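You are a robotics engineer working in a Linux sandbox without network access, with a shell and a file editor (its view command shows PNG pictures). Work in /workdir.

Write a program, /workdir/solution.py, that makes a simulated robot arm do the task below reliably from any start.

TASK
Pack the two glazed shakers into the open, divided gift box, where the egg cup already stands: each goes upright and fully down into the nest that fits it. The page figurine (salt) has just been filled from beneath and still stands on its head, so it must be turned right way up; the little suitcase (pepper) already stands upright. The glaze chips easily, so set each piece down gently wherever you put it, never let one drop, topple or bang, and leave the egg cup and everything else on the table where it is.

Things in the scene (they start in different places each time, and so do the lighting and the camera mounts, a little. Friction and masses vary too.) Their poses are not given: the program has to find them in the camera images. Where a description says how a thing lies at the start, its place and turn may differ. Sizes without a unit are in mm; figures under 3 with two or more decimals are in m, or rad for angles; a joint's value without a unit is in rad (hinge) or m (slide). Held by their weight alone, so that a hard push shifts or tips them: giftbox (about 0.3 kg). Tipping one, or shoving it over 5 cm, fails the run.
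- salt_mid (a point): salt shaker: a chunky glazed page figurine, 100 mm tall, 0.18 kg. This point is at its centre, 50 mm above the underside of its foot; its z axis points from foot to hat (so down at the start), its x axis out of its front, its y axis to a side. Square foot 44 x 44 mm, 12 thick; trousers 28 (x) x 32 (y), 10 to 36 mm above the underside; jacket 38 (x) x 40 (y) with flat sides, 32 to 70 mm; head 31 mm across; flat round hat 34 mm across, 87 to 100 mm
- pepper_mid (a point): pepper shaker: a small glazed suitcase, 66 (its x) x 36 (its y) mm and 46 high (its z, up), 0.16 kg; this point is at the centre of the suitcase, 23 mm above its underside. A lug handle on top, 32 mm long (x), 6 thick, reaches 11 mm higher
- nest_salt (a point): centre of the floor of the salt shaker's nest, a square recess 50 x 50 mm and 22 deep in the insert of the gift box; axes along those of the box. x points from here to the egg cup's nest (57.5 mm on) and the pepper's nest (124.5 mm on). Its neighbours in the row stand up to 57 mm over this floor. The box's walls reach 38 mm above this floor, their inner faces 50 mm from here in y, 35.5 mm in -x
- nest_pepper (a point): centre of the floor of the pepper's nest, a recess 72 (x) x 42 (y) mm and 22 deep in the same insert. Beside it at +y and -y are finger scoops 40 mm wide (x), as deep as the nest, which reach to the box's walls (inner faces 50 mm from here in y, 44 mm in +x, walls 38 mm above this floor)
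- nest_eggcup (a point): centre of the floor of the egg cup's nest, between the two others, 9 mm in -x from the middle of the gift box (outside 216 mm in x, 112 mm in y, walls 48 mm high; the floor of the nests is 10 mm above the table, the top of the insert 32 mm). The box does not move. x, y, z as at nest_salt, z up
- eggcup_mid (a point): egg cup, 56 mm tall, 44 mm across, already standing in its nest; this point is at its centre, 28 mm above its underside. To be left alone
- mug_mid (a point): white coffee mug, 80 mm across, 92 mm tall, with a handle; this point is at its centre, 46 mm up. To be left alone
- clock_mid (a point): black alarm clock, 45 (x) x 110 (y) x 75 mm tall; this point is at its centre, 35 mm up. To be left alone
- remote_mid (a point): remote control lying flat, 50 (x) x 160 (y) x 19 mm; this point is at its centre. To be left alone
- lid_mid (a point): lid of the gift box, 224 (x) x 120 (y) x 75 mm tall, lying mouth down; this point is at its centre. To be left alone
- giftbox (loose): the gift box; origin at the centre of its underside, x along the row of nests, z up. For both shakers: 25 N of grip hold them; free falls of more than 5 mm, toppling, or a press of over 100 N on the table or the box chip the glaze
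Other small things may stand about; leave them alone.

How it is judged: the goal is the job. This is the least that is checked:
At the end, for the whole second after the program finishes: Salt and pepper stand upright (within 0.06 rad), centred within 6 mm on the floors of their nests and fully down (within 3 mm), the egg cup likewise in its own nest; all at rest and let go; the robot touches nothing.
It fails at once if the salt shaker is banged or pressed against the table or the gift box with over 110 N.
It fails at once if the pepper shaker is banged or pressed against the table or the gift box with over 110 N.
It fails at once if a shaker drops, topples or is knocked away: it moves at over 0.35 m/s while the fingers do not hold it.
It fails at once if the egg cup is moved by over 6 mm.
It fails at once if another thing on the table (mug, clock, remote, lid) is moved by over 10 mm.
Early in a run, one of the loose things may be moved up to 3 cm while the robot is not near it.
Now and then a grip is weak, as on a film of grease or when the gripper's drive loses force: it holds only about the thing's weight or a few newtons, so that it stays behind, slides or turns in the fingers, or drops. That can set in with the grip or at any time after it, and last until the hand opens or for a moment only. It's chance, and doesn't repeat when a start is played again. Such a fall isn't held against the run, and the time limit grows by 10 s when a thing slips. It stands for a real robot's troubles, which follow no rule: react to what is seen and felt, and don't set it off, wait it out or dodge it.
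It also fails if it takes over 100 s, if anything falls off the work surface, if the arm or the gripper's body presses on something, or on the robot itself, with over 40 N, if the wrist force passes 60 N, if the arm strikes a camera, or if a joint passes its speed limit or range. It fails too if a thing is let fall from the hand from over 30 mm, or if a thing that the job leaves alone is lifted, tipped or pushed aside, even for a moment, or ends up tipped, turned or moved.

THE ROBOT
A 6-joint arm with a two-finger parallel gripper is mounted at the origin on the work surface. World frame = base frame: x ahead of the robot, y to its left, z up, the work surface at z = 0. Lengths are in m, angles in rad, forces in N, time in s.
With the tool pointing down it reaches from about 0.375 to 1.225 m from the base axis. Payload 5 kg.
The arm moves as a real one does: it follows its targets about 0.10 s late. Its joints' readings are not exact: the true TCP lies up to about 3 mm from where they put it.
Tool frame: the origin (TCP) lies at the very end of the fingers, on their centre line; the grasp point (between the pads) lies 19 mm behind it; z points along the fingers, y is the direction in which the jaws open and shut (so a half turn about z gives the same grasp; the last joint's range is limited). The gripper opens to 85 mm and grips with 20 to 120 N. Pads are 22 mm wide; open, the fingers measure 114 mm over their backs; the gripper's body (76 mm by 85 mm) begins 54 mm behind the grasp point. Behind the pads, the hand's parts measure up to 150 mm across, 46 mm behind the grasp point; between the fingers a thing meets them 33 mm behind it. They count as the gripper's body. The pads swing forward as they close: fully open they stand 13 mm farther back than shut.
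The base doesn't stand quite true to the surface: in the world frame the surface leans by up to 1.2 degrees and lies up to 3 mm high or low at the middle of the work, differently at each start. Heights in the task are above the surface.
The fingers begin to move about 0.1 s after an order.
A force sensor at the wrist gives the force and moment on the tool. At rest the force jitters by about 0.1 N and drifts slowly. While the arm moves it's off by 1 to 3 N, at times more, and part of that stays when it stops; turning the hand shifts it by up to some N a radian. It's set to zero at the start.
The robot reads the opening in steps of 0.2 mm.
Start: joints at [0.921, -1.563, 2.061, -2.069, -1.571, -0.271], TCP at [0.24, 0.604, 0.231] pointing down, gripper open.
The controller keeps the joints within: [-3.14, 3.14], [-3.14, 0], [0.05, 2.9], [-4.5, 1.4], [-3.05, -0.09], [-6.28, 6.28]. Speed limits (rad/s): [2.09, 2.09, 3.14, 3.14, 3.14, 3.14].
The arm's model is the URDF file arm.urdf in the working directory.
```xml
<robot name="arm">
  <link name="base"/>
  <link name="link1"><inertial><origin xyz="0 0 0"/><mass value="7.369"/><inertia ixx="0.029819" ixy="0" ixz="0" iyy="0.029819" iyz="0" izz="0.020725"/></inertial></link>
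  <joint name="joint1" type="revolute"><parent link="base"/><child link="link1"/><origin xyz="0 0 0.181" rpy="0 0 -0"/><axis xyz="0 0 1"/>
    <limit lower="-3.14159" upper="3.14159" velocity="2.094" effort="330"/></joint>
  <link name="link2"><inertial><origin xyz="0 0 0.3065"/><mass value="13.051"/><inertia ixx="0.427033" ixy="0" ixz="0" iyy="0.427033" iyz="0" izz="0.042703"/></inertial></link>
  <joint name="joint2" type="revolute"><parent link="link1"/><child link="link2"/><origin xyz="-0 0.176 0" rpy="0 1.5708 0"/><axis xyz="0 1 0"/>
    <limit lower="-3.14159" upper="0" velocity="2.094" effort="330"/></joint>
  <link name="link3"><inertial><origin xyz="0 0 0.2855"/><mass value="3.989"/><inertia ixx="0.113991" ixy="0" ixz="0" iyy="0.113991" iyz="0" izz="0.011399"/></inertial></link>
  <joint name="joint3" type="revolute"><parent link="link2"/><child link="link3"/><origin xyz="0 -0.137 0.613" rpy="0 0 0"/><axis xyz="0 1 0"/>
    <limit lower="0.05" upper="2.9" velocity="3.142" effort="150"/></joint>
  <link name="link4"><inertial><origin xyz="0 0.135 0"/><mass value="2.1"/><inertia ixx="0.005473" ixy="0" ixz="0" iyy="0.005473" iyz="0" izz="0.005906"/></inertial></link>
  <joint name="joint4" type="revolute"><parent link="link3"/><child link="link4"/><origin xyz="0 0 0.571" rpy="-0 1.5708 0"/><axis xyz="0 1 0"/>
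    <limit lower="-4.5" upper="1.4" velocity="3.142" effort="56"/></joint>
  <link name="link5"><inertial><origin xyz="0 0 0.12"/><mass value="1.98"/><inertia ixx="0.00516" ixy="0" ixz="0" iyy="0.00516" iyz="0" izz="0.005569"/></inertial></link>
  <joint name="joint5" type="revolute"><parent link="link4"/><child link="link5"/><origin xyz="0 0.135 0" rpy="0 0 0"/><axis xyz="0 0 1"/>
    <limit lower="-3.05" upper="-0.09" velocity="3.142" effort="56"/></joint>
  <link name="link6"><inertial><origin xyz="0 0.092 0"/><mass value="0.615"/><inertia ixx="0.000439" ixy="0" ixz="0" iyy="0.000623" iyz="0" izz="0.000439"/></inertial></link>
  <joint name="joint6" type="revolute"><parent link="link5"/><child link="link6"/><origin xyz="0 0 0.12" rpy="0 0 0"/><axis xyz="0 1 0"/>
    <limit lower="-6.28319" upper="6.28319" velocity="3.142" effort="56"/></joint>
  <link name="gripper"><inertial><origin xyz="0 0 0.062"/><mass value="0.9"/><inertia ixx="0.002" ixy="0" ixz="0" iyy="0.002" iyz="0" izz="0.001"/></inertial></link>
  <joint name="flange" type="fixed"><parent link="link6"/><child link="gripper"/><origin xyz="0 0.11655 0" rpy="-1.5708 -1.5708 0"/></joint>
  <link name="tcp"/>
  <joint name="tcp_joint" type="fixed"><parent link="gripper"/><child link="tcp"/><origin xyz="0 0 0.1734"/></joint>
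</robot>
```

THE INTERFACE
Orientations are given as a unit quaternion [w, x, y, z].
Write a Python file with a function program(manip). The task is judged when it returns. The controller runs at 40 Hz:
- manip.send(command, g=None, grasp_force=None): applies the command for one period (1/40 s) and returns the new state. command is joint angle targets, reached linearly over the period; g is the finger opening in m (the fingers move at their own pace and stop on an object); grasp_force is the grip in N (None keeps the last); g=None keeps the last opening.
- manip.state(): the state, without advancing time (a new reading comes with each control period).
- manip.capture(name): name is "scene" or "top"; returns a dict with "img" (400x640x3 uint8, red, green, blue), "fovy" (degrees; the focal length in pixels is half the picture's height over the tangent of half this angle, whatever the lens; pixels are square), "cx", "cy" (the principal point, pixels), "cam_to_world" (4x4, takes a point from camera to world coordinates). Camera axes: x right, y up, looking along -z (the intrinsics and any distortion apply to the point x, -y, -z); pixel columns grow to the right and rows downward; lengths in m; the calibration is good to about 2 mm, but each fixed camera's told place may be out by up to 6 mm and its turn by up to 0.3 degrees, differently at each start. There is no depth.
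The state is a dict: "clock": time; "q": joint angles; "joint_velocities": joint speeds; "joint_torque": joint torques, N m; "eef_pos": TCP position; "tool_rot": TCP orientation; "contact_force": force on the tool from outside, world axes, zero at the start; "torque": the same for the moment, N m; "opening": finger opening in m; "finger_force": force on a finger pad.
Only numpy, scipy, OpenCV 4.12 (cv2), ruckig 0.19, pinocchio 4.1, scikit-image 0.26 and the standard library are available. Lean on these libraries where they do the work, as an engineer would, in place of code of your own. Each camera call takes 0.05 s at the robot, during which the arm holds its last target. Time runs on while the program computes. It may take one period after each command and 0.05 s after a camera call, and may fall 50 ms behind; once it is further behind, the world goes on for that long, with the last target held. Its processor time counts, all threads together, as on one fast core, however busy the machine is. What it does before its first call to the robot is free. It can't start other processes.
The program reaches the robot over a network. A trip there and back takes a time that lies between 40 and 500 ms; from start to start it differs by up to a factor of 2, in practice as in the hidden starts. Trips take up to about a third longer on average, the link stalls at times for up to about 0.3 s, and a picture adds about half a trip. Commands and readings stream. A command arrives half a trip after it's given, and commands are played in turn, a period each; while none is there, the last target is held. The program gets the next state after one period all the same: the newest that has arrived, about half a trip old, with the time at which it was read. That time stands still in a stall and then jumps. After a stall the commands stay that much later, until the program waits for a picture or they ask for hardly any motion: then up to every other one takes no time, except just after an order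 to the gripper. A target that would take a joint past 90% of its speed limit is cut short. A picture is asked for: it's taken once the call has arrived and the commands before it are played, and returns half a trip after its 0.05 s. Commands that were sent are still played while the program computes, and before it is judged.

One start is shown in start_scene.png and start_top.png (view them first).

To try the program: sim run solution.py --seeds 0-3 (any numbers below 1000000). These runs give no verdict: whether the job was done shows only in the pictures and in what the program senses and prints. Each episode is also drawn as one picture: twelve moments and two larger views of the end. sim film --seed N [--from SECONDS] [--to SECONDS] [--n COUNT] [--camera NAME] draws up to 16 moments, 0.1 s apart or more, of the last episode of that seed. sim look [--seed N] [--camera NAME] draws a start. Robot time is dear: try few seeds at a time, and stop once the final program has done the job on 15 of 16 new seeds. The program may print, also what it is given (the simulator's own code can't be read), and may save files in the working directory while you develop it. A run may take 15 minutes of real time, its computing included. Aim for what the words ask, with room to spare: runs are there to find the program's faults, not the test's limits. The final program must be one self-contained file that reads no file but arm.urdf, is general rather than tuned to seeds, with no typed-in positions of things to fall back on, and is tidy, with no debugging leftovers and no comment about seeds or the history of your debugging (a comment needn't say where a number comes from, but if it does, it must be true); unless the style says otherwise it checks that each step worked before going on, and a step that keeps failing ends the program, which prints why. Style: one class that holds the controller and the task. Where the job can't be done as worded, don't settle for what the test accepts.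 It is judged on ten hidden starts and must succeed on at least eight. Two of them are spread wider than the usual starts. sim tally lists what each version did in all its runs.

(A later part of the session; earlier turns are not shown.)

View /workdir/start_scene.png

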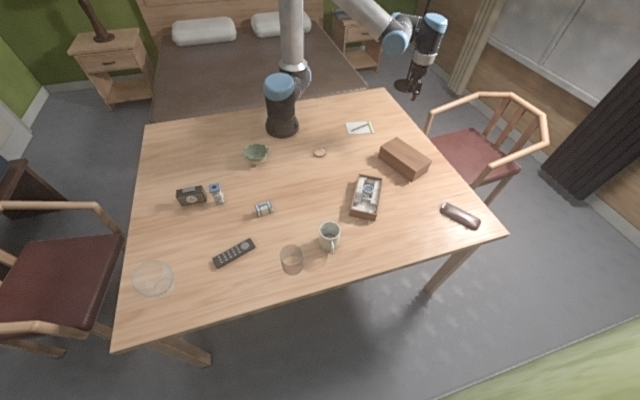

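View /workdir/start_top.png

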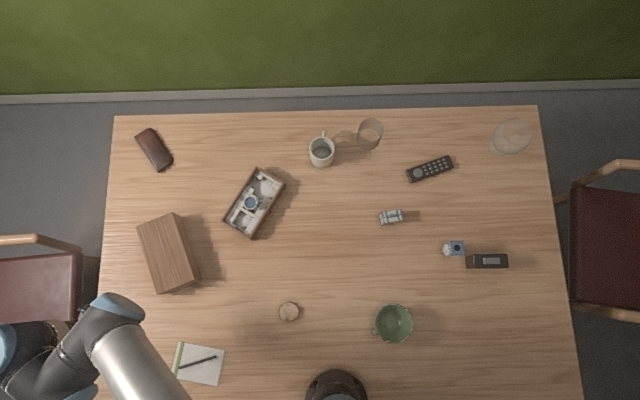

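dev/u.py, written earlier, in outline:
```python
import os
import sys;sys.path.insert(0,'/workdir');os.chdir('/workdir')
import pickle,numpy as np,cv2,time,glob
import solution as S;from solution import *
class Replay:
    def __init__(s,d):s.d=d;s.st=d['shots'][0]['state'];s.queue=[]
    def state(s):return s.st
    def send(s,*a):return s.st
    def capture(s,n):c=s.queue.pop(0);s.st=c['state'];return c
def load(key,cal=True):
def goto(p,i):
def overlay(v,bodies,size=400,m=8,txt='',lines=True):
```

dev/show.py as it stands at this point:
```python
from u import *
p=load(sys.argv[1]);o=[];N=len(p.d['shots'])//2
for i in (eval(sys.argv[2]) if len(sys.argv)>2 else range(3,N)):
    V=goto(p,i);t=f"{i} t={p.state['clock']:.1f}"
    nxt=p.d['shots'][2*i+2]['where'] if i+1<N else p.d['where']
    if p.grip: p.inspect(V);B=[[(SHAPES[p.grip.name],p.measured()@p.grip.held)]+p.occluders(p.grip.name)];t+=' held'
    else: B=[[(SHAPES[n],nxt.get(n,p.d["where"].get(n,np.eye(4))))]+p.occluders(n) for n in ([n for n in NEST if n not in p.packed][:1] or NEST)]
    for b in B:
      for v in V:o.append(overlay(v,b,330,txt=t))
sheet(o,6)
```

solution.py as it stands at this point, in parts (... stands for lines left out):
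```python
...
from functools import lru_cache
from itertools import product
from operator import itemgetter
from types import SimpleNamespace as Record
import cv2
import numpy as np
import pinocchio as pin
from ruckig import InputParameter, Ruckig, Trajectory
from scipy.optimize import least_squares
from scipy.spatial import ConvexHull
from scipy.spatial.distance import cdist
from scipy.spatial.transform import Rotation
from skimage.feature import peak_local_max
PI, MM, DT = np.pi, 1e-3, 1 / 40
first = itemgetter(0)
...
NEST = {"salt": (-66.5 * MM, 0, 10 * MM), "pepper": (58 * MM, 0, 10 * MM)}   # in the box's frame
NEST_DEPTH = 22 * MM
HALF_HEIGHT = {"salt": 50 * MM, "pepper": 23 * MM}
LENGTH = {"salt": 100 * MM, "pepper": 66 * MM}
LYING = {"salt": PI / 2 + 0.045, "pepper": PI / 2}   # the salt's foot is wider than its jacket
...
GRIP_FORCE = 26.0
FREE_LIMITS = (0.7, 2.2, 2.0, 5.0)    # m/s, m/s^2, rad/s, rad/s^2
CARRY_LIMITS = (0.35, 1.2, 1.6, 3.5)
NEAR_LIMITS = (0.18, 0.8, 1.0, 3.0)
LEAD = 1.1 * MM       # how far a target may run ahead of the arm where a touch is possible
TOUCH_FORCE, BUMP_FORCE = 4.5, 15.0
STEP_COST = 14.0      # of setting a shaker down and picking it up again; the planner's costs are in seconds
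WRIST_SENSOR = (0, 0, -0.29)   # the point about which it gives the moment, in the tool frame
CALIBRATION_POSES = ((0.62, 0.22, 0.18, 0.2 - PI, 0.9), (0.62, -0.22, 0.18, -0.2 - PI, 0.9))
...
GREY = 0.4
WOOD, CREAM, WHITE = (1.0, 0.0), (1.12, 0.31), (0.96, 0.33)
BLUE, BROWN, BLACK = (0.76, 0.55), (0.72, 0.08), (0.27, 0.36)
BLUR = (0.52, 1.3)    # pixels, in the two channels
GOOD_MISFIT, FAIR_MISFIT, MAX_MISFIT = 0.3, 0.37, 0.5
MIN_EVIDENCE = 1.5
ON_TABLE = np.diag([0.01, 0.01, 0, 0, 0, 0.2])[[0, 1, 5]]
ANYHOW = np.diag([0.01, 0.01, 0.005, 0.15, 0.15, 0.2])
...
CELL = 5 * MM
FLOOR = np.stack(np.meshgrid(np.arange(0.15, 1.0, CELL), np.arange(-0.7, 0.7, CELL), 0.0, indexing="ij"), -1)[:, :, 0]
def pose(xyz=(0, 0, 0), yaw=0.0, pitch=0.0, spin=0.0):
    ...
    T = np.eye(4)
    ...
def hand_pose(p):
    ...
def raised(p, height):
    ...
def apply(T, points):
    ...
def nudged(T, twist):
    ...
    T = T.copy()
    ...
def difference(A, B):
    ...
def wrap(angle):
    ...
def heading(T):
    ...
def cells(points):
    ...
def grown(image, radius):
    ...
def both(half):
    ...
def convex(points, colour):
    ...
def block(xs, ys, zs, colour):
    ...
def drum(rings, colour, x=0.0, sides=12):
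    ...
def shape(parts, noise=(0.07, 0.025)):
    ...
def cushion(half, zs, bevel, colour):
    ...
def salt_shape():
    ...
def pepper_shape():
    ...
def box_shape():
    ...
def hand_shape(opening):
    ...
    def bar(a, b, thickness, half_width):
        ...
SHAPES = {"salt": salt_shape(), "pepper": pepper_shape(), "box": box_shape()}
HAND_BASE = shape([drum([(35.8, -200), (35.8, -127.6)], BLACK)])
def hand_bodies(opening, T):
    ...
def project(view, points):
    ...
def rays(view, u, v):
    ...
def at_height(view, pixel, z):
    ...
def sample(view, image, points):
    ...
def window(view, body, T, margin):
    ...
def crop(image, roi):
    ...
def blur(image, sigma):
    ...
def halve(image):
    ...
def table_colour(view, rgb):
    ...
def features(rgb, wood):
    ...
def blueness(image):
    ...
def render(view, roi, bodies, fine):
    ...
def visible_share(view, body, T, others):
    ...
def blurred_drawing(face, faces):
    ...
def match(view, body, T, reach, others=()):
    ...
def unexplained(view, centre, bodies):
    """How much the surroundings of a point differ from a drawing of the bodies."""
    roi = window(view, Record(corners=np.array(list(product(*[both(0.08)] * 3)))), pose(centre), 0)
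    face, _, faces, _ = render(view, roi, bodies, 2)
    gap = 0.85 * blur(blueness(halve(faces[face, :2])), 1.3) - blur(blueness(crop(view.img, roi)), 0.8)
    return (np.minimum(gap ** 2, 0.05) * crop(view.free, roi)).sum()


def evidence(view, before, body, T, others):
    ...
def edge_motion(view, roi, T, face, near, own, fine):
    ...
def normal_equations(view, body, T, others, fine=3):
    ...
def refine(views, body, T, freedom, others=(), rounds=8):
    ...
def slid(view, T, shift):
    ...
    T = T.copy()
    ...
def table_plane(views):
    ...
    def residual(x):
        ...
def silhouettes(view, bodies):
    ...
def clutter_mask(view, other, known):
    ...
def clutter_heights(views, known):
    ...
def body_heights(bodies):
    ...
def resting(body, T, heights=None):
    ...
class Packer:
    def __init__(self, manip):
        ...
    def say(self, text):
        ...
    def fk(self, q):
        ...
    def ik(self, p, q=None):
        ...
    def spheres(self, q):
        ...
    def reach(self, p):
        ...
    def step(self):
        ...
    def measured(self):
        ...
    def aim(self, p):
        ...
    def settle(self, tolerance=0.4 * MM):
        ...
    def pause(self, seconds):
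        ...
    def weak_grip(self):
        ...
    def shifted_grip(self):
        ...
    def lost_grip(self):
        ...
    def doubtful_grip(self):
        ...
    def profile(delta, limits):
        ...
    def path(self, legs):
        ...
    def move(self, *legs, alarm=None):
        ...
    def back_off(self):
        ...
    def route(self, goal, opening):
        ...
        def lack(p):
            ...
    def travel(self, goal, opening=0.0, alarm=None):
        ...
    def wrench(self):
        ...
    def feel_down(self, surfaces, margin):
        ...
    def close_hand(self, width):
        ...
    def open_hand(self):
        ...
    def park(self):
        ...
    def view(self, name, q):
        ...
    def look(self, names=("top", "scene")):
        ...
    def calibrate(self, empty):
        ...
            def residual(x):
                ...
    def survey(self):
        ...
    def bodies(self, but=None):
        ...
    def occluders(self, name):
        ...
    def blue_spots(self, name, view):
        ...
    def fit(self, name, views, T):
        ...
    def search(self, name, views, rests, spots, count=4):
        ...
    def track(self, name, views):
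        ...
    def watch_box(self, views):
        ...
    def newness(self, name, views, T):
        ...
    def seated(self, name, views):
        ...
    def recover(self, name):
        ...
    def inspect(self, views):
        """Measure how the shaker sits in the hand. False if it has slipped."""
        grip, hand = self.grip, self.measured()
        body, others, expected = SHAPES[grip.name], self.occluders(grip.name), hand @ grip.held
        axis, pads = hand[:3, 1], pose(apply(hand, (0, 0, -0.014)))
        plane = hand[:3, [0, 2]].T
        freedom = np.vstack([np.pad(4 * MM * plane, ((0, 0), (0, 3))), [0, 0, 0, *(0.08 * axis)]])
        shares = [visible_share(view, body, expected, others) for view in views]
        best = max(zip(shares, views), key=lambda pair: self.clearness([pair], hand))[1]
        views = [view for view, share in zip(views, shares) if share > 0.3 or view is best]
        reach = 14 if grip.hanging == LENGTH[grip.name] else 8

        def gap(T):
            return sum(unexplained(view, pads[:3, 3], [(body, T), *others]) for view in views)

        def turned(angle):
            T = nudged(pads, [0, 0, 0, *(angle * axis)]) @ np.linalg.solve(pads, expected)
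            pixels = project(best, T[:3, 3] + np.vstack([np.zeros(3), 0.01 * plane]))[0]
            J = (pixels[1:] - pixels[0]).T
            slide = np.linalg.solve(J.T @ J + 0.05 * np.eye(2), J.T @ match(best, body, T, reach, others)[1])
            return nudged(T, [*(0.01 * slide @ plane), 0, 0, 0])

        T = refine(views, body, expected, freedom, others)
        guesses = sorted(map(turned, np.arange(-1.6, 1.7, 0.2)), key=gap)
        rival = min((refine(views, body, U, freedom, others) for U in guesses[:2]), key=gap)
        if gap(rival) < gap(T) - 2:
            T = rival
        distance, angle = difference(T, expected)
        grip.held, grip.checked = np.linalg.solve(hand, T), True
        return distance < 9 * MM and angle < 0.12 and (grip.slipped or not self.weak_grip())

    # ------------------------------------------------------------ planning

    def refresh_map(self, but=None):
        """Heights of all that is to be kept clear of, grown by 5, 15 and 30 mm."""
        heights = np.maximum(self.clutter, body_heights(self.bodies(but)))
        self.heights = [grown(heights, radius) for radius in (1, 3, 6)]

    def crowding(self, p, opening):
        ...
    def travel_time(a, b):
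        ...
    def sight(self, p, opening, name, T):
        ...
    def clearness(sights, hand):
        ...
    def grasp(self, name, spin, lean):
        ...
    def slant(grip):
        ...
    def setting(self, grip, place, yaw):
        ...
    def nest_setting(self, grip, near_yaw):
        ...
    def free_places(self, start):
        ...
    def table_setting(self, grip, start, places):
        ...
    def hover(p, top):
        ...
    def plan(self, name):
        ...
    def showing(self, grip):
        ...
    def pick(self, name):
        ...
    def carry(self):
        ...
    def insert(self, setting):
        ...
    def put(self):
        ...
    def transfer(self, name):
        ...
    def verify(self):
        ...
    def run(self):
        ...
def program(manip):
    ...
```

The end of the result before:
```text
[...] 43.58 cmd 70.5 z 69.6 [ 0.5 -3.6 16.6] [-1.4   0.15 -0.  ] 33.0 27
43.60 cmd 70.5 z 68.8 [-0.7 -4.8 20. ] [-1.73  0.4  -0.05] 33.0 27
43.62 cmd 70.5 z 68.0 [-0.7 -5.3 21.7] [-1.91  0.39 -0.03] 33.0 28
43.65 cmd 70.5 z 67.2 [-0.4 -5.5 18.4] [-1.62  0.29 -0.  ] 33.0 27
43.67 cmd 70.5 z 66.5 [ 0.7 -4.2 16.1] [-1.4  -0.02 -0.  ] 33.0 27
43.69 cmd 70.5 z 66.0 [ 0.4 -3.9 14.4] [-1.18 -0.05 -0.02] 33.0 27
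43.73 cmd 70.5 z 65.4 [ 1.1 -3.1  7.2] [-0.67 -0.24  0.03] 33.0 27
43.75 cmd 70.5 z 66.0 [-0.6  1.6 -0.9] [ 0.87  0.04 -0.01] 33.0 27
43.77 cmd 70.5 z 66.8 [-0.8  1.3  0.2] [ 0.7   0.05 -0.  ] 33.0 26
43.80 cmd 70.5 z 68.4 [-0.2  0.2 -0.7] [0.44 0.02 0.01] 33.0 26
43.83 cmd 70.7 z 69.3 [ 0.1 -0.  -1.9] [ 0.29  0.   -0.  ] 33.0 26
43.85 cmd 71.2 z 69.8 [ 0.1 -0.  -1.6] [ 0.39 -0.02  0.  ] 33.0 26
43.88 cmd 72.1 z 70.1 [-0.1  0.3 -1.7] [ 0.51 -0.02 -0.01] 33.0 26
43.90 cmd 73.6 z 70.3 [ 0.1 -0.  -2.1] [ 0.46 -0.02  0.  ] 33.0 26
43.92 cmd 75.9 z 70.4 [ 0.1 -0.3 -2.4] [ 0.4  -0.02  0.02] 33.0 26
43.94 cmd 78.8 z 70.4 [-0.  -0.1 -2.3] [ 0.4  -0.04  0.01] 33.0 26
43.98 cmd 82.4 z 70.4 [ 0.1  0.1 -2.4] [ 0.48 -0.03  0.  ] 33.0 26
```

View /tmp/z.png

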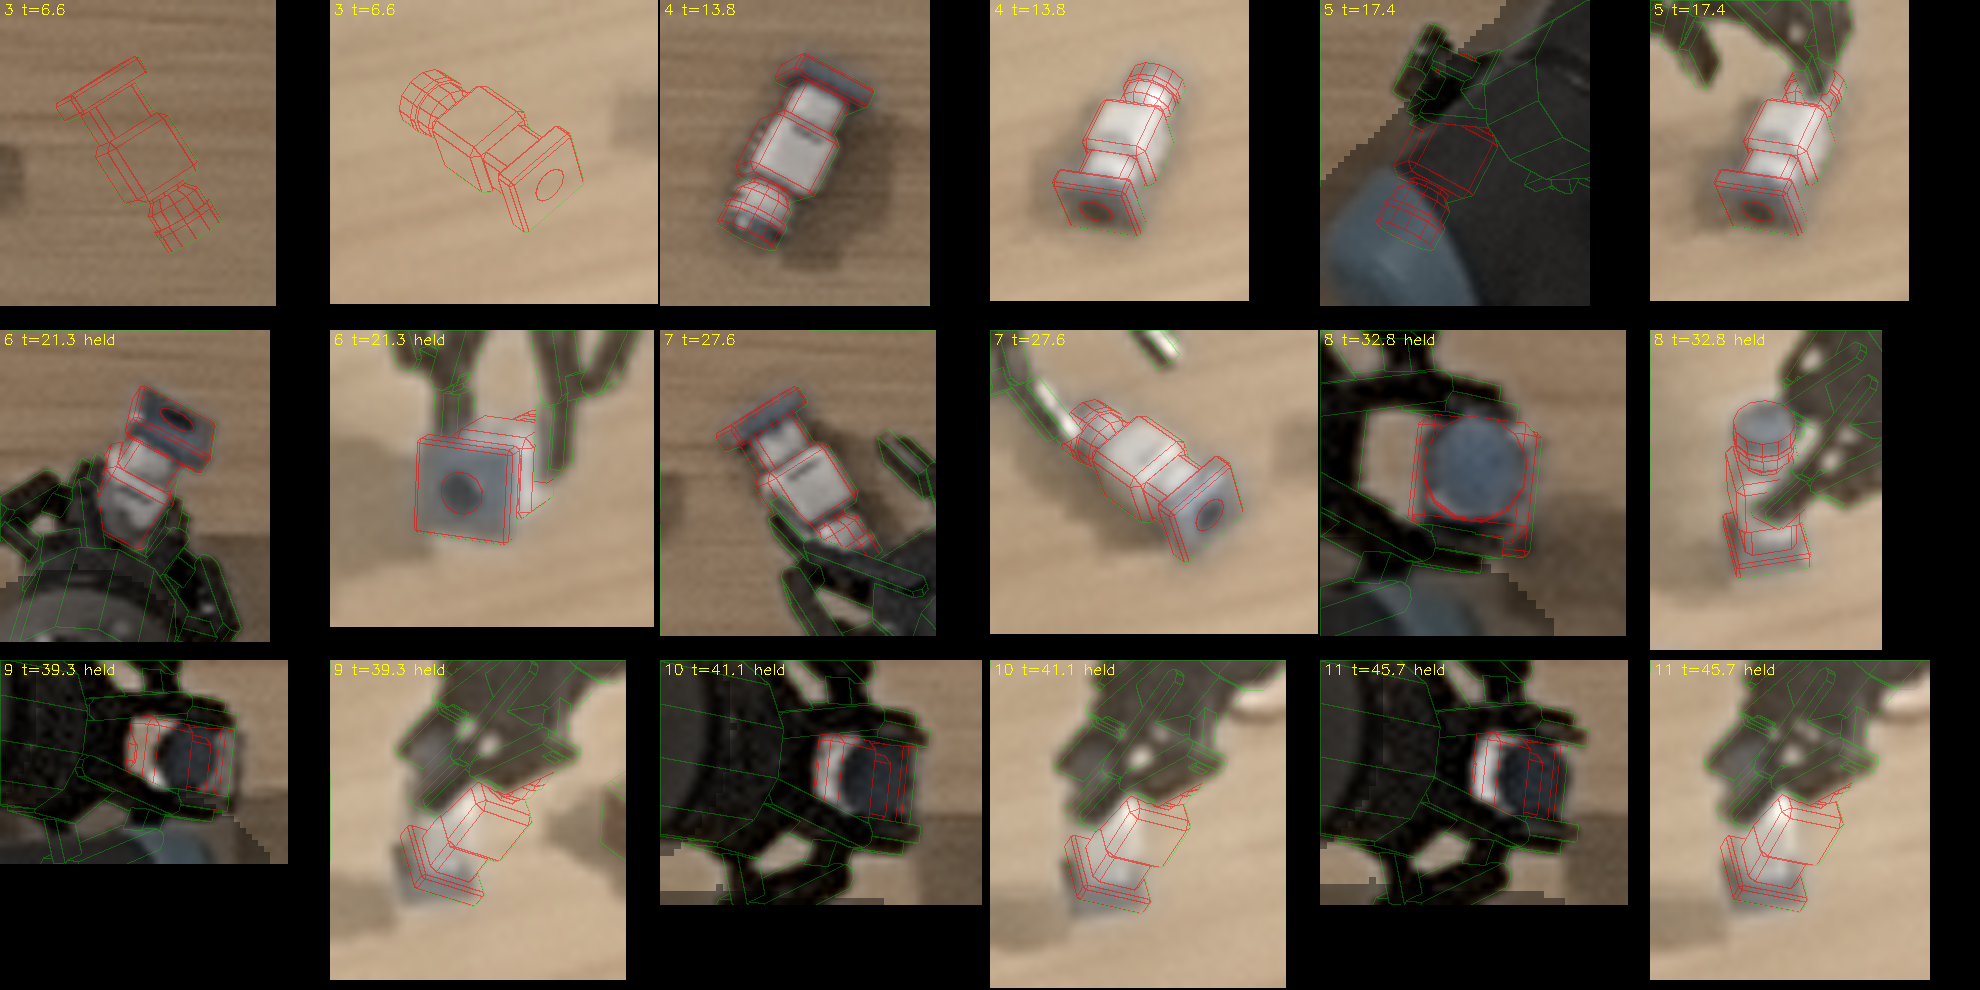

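```bash
cd /workdir && cat > /tmp/ed.py <<'E'
s=open('solution.py').read()
def rep(a,b,n=1):
    global s
    assert s.count(a)==n,(s.count(a),a)
    s=s.replace(a,b)
rep("def turned(angle):","def turned(view, angle):")
rep("pixels = project(best, T[:3, 3] + np.vstack","pixels = project(view, T[:3, 3] + np.vstack")
rep("J.T @ match(best, body, T, reach, others)[1])","J.T @ match(view, body, T, reach, others)[1])")
rep("guesses = sorted(map(turned, np.arange(-1.6, 1.7, 0.2)), key=gap)","guesses = sorted((turned(view, angle) for view in views for angle in np.arange(-1.6, 1.7, 0.2)), key=gap)")
rep("for U in guesses[:2]), key=gap)","for U in guesses[:3]), key=gap)")
open('solution.py','w').write(s)
E
python /tmp/ed.py; cd dev; cat > t22.py <<'E'
from u import *
o=[]
for key in sys.argv[1].split():
  p=load(key)
  for i in range(3,len(p.d['shots'])//2):
    if not p.d['shots'][2*i]['grip']:continue
    V=goto(p,i);g=p.grip;e=p.measured()@g.held;t=time.process_time();ok=p.inspect(V);t=time.process_time()-t;T=p.measured()@g.held
    sh=[round(visible_share(v,SHAPES[g.name],T,p.occluders(g.name)),2) for v in V]
    print(key,i,g.name,f"{p.state['clock']:.1f}",ok,((T-e)[:3,3]*1000).round(1),round(difference(T,e)[1],3),np.array(sh),round(t,2))
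    if not ok or g.slipped or g.name=='pepper':o+=[overlay(v,[(SHAPES[g.name],T)]+p.occluders(g.name),240,txt=f'{key} {i}') for v in V]
sheet(o,8)
E
python t22.py "48591 44668 88235"
```

View /tmp/z.png

```text
48591 6 salt 21.3 True [-2.1  1.1 -1.1] 0.09 [0.73 0.87] 0.59
48591 8 salt 32.8 True [ 0.2  2.4 -0.4] 0.013 [0.88 0.83] 0.53
48591 9 salt 39.3 False [  2.9  32.7 -34. ] 0.588 [0.5  0.69] 0.69
48591 10 salt 41.1 True [-0.2 -2.7  3.1] 0.022 [0.43 0.67] 0.62
48591 11 salt 45.7 True [ 0.1  1.5 -0.2] 0.045 [0.41 0.67] 0.57
44668 4 salt 10.3 True [ 0.2  0.8 -0.4] 0.005 [0.98 0.9 ] 0.52
44668 6 salt 20.7 True [ 0.6  1.9 -2.2] 0.01 [0.49 0.78] 0.5
44668 7 salt 28.2 False [ -0.1   0.1 -24.1] 0.017 [0.85 0.67] 0.62
44668 8 salt 29.3 True [ 0.1 -0.1 -2.7] 0.0 [0.84 0.67] 0.48
44668 10 salt 38.5 True [-0.9  1.   0.1] 0.012 [0.97 0.95] 0.78
44668 11 salt 49.1 False [ 12.7 -13.3 -11.1] 0.228 [0.98 1.  ] 1.08
44668 12 salt 50.4 True [ 0.2 -0.2  0.3] 0.004 [0.98 1.  ] 0.96
44668 14 salt 59.6 True [-1.2  1.2 -0.6] 0.002 [0.95 0.94] 1.04
44668 17 pepper 72.8 True [-1.1  0.3 -0.3] 0.015 [0.88 1.  ] 0.9
88235 5 salt 12.7 False [-12.5   8.2 -20.6] 0.456 [1.  0.8] 1.32
88235 6 salt 14.2 True [-0.5  0.4  1.5] 0.017 [0.99 0.73] 0.67
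88235 11 salt 35.5 True [ 2.3 -1.7 -0.2] 0.016 [0.85 0.65] 0.83
88235 13 salt 47.2 True [-0.  -1.1 -1.6] 0.016 [0.88 0.74] 0.52
88235 15 pepper 59.2 True [-0.3  0.5  1. ] 0.021 [0.92 0.87] 0.8
```

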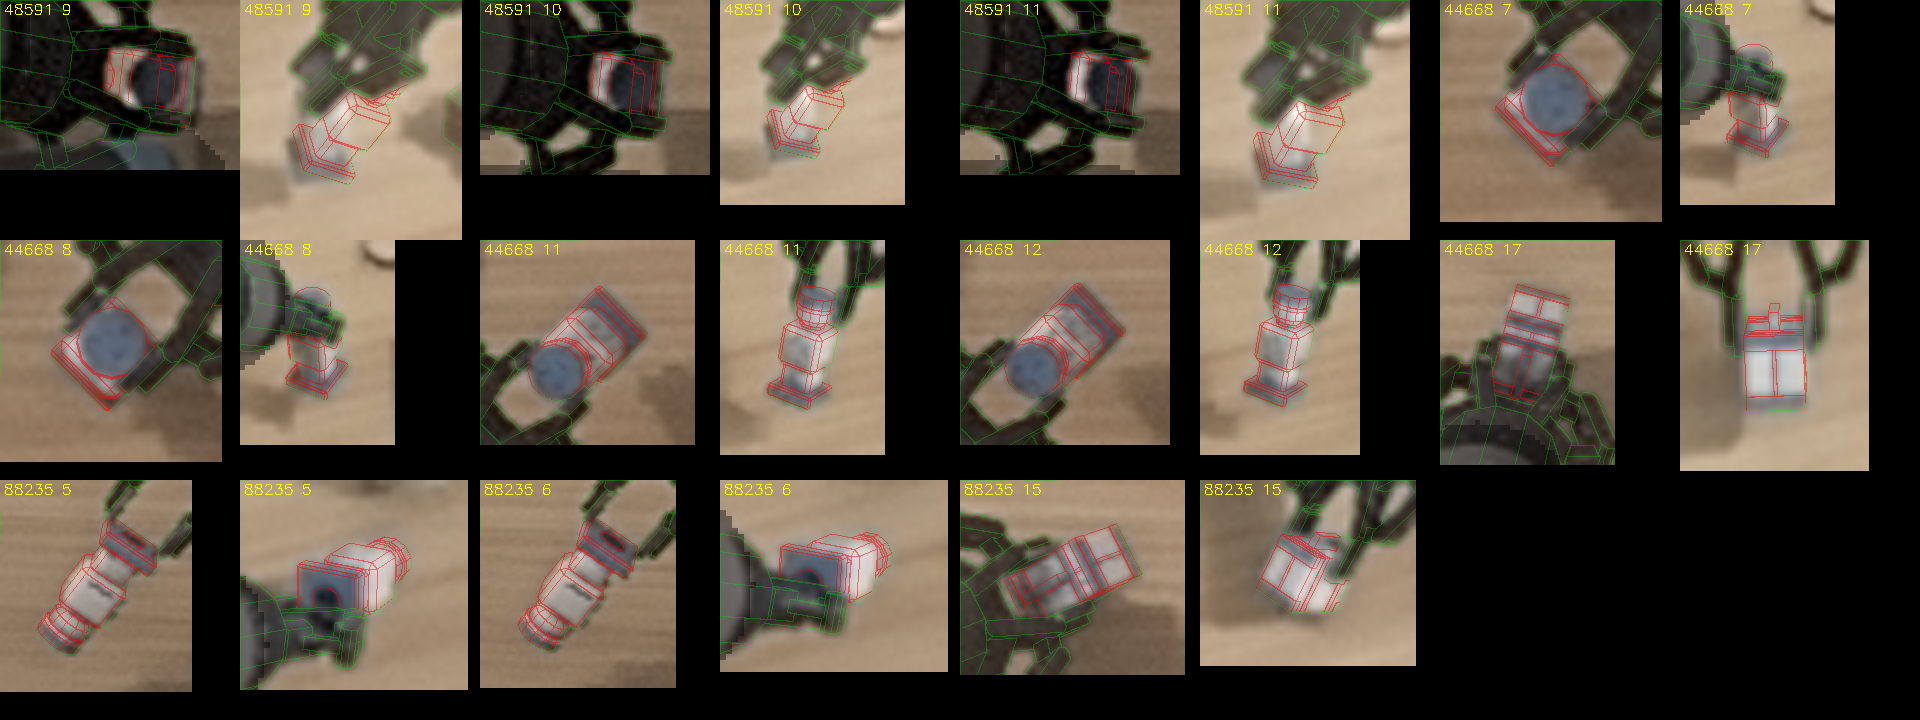

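```bash
cd /workdir/dev; cat > t23.py <<'E'
from u import *
p=load('48591');V=goto(p,9);g=p.grip;H=p.measured();e=H@g.held;b=SHAPES['salt'];O=p.occluders('salt');pads=apply(H,(0,0,-.014))
gap=lambda T:sum(unexplained(v,pads,[(b,T),*O]) for v in V)
ax=H[:3,1];pl=H[:3,[0,2]].T;fr=np.vstack([np.pad(4*MM*pl,((0,0),(0,3))),[0,0,0,*(.08*ax)]])
o=[];R=[]
for a in np.arange(-.8,.81,.2):
  for s in (.036,.044):
    P=pose(pads);T=nudged(P,[0,0,0,*(a*ax)])@np.linalg.solve(P,e@pose((0,0,-s)));U=refine(V,b,T,fr,O);W=refine(V,b,U,ANYHOW,O);R.append((gap(W),U,W))
    print(round(a,1),s,round(gap(T),2),round(gap(U),2),round(gap(W),2),np.linalg.solve(U,W)[:3,3]*1000,pin.log3(np.linalg.solve(U,W)[:3,:3]))
p.inspect(V);print(gap(H@g.held))
_,U,W=min(R,key=first)
sheet([overlay(v,[(b,T)]+O,400,m=20,lines=l) for T,l in((U,False),(U,True),(W,True)) for v in V],4)
E
python t23.py
```

View /tmp/z.png

```text
-0.8 0.036 34.08 30.64 26.91 [-7.239 -0.013  2.202] [0.009 0.166 0.102]
-0.8 0.044 35.84 33.06 30.12 [-9.105 -1.079  4.341] [-0.033  0.107  0.143]
-0.6 0.036 31.12 26.39 20.05 [-9.011  0.594  1.573] [0.029 0.197 0.084]
-0.6 0.044 32.4 28.85 24.48 [-6.437 -0.141  4.142] [0.011 0.176 0.124]
-0.4 0.036 26.75 19.6 11.51 [-10.317  -0.432   6.515] [-0.018  0.256  0.002]
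-0.4 0.044 27.89 21.09 11.93 [-10.691  -0.73    8.62 ] [-0.004  0.291  0.078]
-0.2 0.036 20.99 11.54 11.28 [-0.511 -0.228  0.878] [ 0.004  0.011 -0.11 ]
-0.2 0.044 21.54 11.46 11.33 [-0.548 -0.278  3.023] [ 0.002  0.015 -0.097]
-0.0 0.036 14.21 11.49 11.44 [-0.146 -0.292  0.394] [-0.002  0.    -0.008]
-0.0 0.044 14.12 11.27 11.35 [-0.255 -0.368  2.803] [-0.     0.005 -0.086]
0.2 0.036 12.0 11.18 11.24 [ 0.081 -0.156  1.441] [ 0.006 -0.006 -0.137]
0.2 0.044 11.7 11.03 11.22 [ 0.287 -0.239  2.923] [ 0.005 -0.007 -0.128]
0.4 0.036 13.22 12.27 10.01 [ 7.188 -7.339 -6.45 ] [-0.205 -0.079  0.474]
0.4 0.044 12.75 12.09 10.01 [ 7.85 -7.52 -4.07] [-0.212 -0.097  0.474]
0.6 0.036 14.79 14.41 12.55 [5.761 2.789 3.147] [ 0.038 -0.201  0.291]
0.6 0.044 14.48 15.06 14.91 [1.238 1.066 3.088] [ 0.    -0.074  0.378]
0.8 0.036 15.4 15.74 16.22 [0.652 4.835 0.719] [ 0.087 -0.125  0.255]
0.8 0.044 15.38 15.58 15.95 [0.476 5.142 2.049] [ 0.096 -0.067  0.284]
8.850589
```

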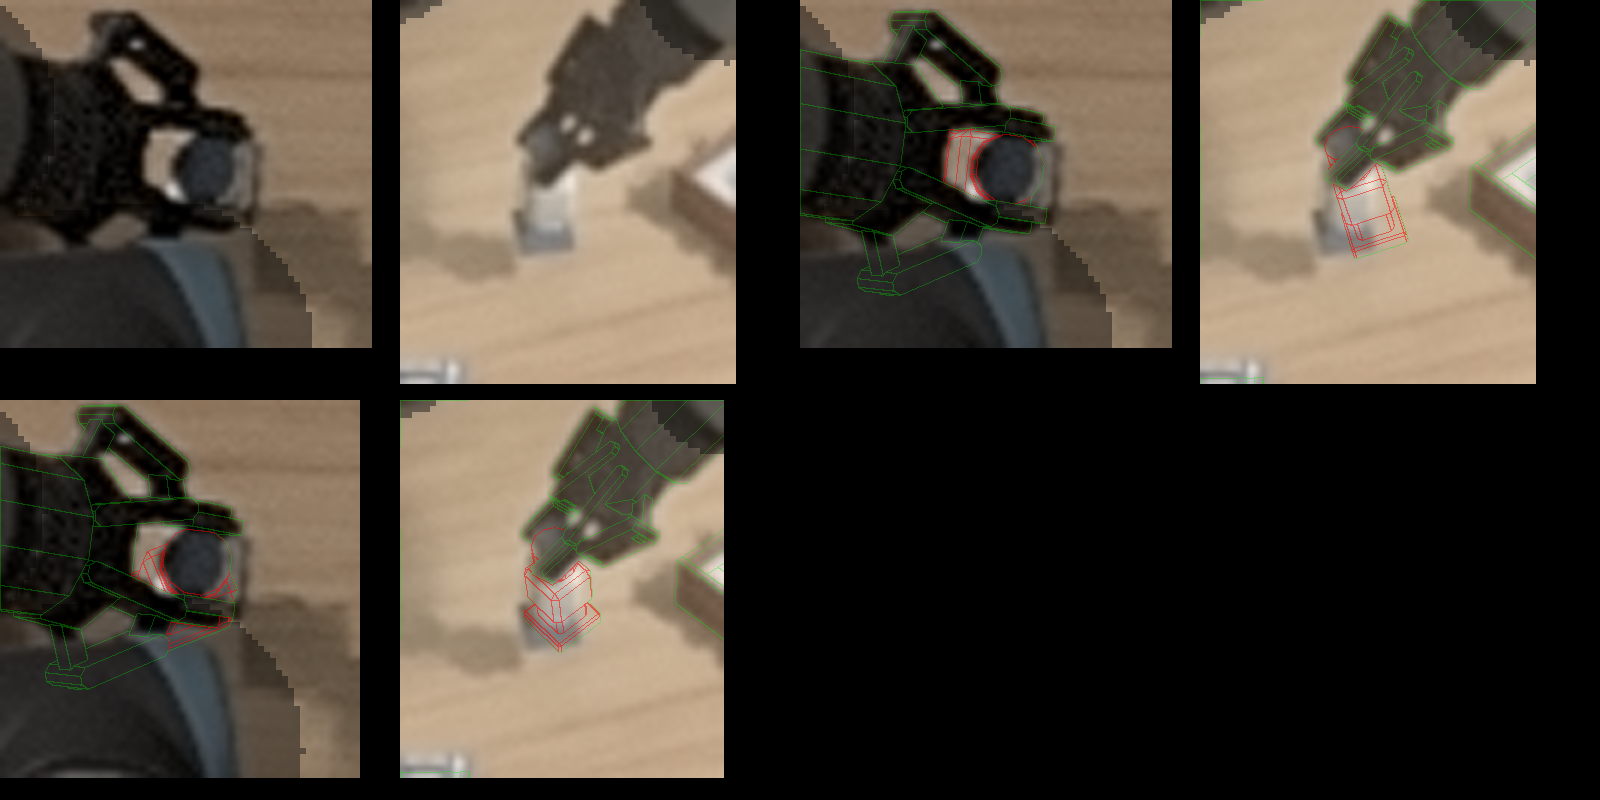

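```bash
cd /workdir && cat > /tmp/ed.py <<'E'
s=open('solution.py').read()
def rep(a,b,n=1):
    global s
    assert s.count(a)==n,(s.count(a),a)
    s=s.replace(a,b)
rep('''    gap = 0.85 * blur(blueness(halve(faces[face, :2])), 1.3) - blur(blueness(crop(view.img, roi)), 0.8)
''','''    drawn, seen = blur(blueness(halve(faces[face, :2])), 1.3), blur(blueness(crop(view.img, roi)), 0.8)
    gap = seen - np.clip(seen, 0.5 * drawn, 0.9 * drawn)
''')
rep('"""How much the surroundings of a point differ from a drawing of the bodies."""','"""How much the surroundings of a point differ from a drawing of the bodies, lit or shaded."""')
open('solution.py','w').write(s)
E
python /tmp/ed.py; cd dev; python t23.py | tail -12; ls ../data; cat t13.py
```

```text
-0.2 0.044 12.32 6.34 6.33 [-0.548 -0.278  3.023] [ 0.002  0.015 -0.097]
-0.0 0.036 7.91 6.35 6.34 [-0.146 -0.292  0.394] [-0.002  0.    -0.008]
-0.0 0.044 7.98 6.29 6.33 [-0.255 -0.368  2.803] [-0.     0.005 -0.086]
0.2 0.036 6.18 6.29 6.32 [ 0.081 -0.156  1.441] [ 0.006 -0.006 -0.137]
0.2 0.044 6.17 6.23 6.31 [ 0.287 -0.239  2.923] [ 0.005 -0.007 -0.128]
0.4 0.036 7.34 7.2 6.19 [ 7.188 -7.339 -6.45 ] [-0.205 -0.079  0.474]
0.4 0.044 7.36 7.13 6.2 [ 7.85 -7.52 -4.07] [-0.212 -0.097  0.474]
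0.6 0.036 8.66 8.65 7.19 [5.761 2.789 3.147] [ 0.038 -0.201  0.291]
0.6 0.044 8.87 9.47 9.25 [1.238 1.066 3.088] [ 0.    -0.074  0.378]
0.8 0.036 9.67 10.14 10.35 [0.652 4.835 0.719] [ 0.087 -0.125  0.255]
0.8 0.044 10.12 10.19 10.25 [0.476 5.142 2.049] [ 0.096 -0.067  0.284]
6.6665354
cal0.pkl
explore.pkl
explore2.pkl
g0.pkl
g1.pkl
r13255.pkl
r14785.pkl
r28811.pkl
r30736.pkl
r34122.pkl
r34237.pkl
r38914.pkl
r39882.pkl
r40547.pkl
r43803.pkl
r44668.pkl
r48591.pkl
r50922.pkl
r59992.pkl
r81540.pkl
r83957.pkl
r87195.pkl
r88235.pkl
r92161.pkl
from u import *
from multiprocessing import Pool
import io,contextlib
keys=sys.argv[1:]
def one(key):
    p=load(key);N=len(p.d['shots'])//2;b=io.StringIO();rng=np.random.default_rng(0)
    with contextlib.redirect_stdout(b):
      print(key)
      for i in range(3,N):
        if (key=='34122' and 12<i<18) or (key=='34237' and i>13):continue
        V=goto(p,i)
        if p.grip:
            t=time.time();p.inspect(V);t=time.time()-t;true=p.grip.held.copy();say=p.say;p.say=lambda t:None;E=[]
            for k in range(4):
                P=pose((0,0,-.014));p.grip.held=nudged(P,[rng.uniform(-.01,.01),0,rng.uniform(-.015,.005),0,rng.uniform(-1,1)*(k>1),0])@np.linalg.inv(P)@true
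                p.inspect(V);d,a=difference(true,p.grip.held);E.append(f'{d*1000:.0f}mm/{a:.2f}')
            p.say=say;print('      ',p.grip.name,f'{t:.2f}s',E)
        else:
            n=[n for n in NEST if n not in p.packed]
            if n:
                m,T=p.track(n[0],V);o=[]
                W=p.where[n[0]]
                for pitch in (0,LYING[n[0]],PI):
                    p.where[n[0]]=resting(SHAPES[n[0]],pose(W[:3,3],heading(W)+1.57,pitch));o.append(p.track(n[0],V)[0])
                print('track',n[0],round(m,2),np.round(o,2),round(W[2,2]))
    return b.getvalue()
with Pool(4) as P:print(''.join(P.map(one,keys)))
```

```bash
cd /workdir && cat > /tmp/ed.py <<'E'
s=open('solution.py').read()
i=s.index('        reach = 14 if grip.hanging');j=s.index('        distance, angle = difference(T, expected)')
s=s[:i]+'''
        def gap(T):
            return sum(unexplained(view, pads[:3, 3], [(body, T), *others]) for view in views)

        def swung(slide):
            T = np.linalg.solve(pads, expected @ pose((0, 0, slide)))
            return [nudged(pads, [0, 0, 0, *(angle * axis)]) @ T for angle in np.arange(-1.6, 1.7, 0.2)]

        def matched(T):
            pixels = project(best, T[:3, 3] + np.vstack([np.zeros(3), 0.01 * plane]))[0]
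            J = (pixels[1:] - pixels[0]).T
            slide = np.linalg.solve(J.T @ J + 0.05 * np.eye(2), J.T @ match(best, body, T, 8, others)[1])
            return nudged(T, [*(0.01 * slide @ plane), 0, 0, 0])

        guesses = list(map(matched, swung(0)))
        if abs(grip.pinch - grip.width) > 3 * MM and not grip.slipped:   # the pads hold another part of it
            guesses += [T for slide in (-0.04, -0.02, 0.02, 0.04) for T in swung(slide)]
        T = refine(views, body, expected, freedom, others)
        rival = min((refine(views, body, U, freedom, others) for U in sorted(guesses, key=gap)[:2]), key=gap)
        if gap(rival) < gap(T) - 1.2:
            T = rival
'''+s[j:]
open('solution.py','w').write(s)
E
python /tmp/ed.py; cd dev; sed -i 's/V=goto(p,i);g=p.grip;/V=goto(p,i);g=p.grip;g.pinch=p.state["opening"];/' t22.py; sed -i "s/or g.name=='pepper'//" t22.py; python t22.py "48591 44668 88235 34237 39882 59992 34122 92161 30736 38914"; sed -i 's/        if p.grip:$/        if p.grip:\n            p.grip.pinch=p.state["opening"]/' t13.py; python t13.py 44668 88235 39882 59992 92161 30736 38914 | grep -v track
```

View /tmp/z.png

```text
48591 6 salt 21.3 True [-2.1  1.1 -1.1] 0.09 [0.73 0.87] 0.65
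48591 8 salt 32.8 True [ 0.2  2.4 -0.4] 0.013 [0.88 0.83] 0.5
48591 9 salt 39.3 False [  0.6   6.8 -23.6] 0.046 [0.8  0.77] 1.41
48591 10 salt 41.1 True [-0.2 -2.7  3.1] 0.022 [0.43 0.67] 0.57
48591 11 salt 45.7 True [ 0.1  1.5 -0.2] 0.045 [0.41 0.67] 0.51
44668 4 salt 10.3 True [ 0.2  0.8 -0.4] 0.005 [0.98 0.9 ] 0.5
44668 6 salt 20.7 True [ 0.6  1.9 -2.2] 0.01 [0.49 0.78] 0.43
44668 7 salt 28.2 False [ -0.1   0.1 -24.1] 0.017 [0.85 0.67] 0.87
44668 8 salt 29.3 True [ 0.1 -0.1 -2.7] 0.0 [0.84 0.67] 0.59
44668 10 salt 38.5 True [-0.9  1.   0.1] 0.012 [0.97 0.95] 0.37
44668 11 salt 49.1 False [ 11.5 -12.1 -13. ] 0.206 [0.97 1.  ] 1.24
44668 12 salt 50.4 True [ 0.2 -0.2  0.3] 0.004 [0.98 1.  ] 0.32
44668 14 salt 59.6 True [-1.2  1.2 -0.6] 0.002 [0.95 0.94] 0.36
44668 17 pepper 72.8 True [-1.1  0.3 -0.3] 0.015 [0.88 1.  ] 0.3
88235 5 salt 12.7 False [-12.5   8.2 -20.4] 0.459 [1.  0.8] 1.0
88235 6 salt 14.2 True [-0.5  0.4  1.5] 0.017 [0.99 0.73] 0.42
88235 11 salt 35.5 True [ 2.3 -1.7 -0.2] 0.016 [0.85 0.65] 0.49
88235 13 salt 47.2 True [-0.  -1.1 -1.6] 0.016 [0.88 0.74] 0.31
88235 15 pepper 59.2 True [-0.3  0.5  1. ] 0.021 [0.92 0.87] 0.31
34237 4 salt 10.9 True [ 1.5  2.5 -1.7] 0.01 [0.42 0.87] 0.54
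34237 6 salt 21.1 True [ 0.2  4.  -1.9] 0.009 [0.79 0.82] 0.45
34237 8 pepper 35.9 True [-0.  -0.4 -2. ] 0.024 [0.  0.7] 0.26
39882 4 salt 10.6 True [ 0.2  1.7 -0.8] 0.004 [0.97 0.92] 0.59
39882 6 salt 20.9 True [ 0.7  1.3 -0.6] 0.016 [0.   0.77] 0.29
39882 8 pepper 32.6 True [ 0.  -0.   1.7] 0.02 [0.   0.65] 0.27
59992 4 salt 10.7 True [ 0.3  1.  -0.3] 0.014 [0.99 0.93] 0.43
59992 6 salt 20.8 True [-0.2  6.9 -2.6] 0.006 [0.92 0.83] 0.38
59992 9 pepper 34.1 True [ 0.  -0.7  0.9] 0.003 [0.   0.68] 0.28
34122 5 salt 11.6 True [ 0.3 -1.1 -1.8] 0.038 [0.99 0.86] 0.58
34122 11 salt 38.4 True [ 0.8 -1.1 -1.1] 0.007 [0.93 0.6 ] 0.51
34122 13 pepper 51.1 True [-0.   0.1  2.5] 0.02 [0.   0.64] 0.22
92161 5 salt 11.6 True [-0.5 -0.9 -0.1] 0.022 [0.44 0.87] 0.41
92161 7 salt 22.1 True [0.1 0.3 1.1] 0.006 [0.77 0.81] 0.47
92161 10 salt 33.2 True [-0.  -0.  -0.1] 0.0 [0.   0.64] 0.29
92161 12 pepper 44.9 True [ 0.  -0.   0.3] 0.009 [0.   0.67] 0.2
30736 6 salt 20.1 True [ 0.6  3.7 -2.4] 0.012 [0.71 0.77] 0.54
30736 9 pepper 33.5 True [0.1 0.1 3. ] 0.026 [0.   0.62] 0.3
30736 10 pepper 40.8 True [ 1.7  2.1 -3.7] 0.041 [0.   0.67] 0.34
38914 4 salt 10.5 True [ 0.9 -0.6 -3. ] 0.007 [0.98 0.77] 0.9
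38914 7 salt 22.1 True [0.3 1.5 3.3] 0.007 [0.03 0.67] 0.31
38914 12 salt 46.2 True [3.2 5.9 2.7] 0.012 [0.   0.69] 0.38
38914 15 pepper 61.9 True [-0.   0.6  1.8] 0.003 [0.   0.66] 0.19
multiprocessing.pool.RemoteTraceback: 
"""
Traceback (most recent call last):
  File "/workdir/dev/t13.py", line 22, in one
    m,T=p.track(n[0],V);o=[]
        ~~~~~~~^^^^^^^^
  File "/workdir/solution.py", line 932, in track
    body, T, others = SHAPES[name], self.where[name], self.occluders(name)
                                    ~~~~~~~~~~^^^^^^
KeyError: 'salt'
"""

The above exception was the direct cause of the following exception:

Traceback (most recent call last):
  File "/workdir/dev/t13.py", line 28, in <module>
    with Pool(4) as P:print(''.join(P.map(one,keys)))
                                    ~~~~~^^^^^^^^^^
KeyError: 'salt'
```

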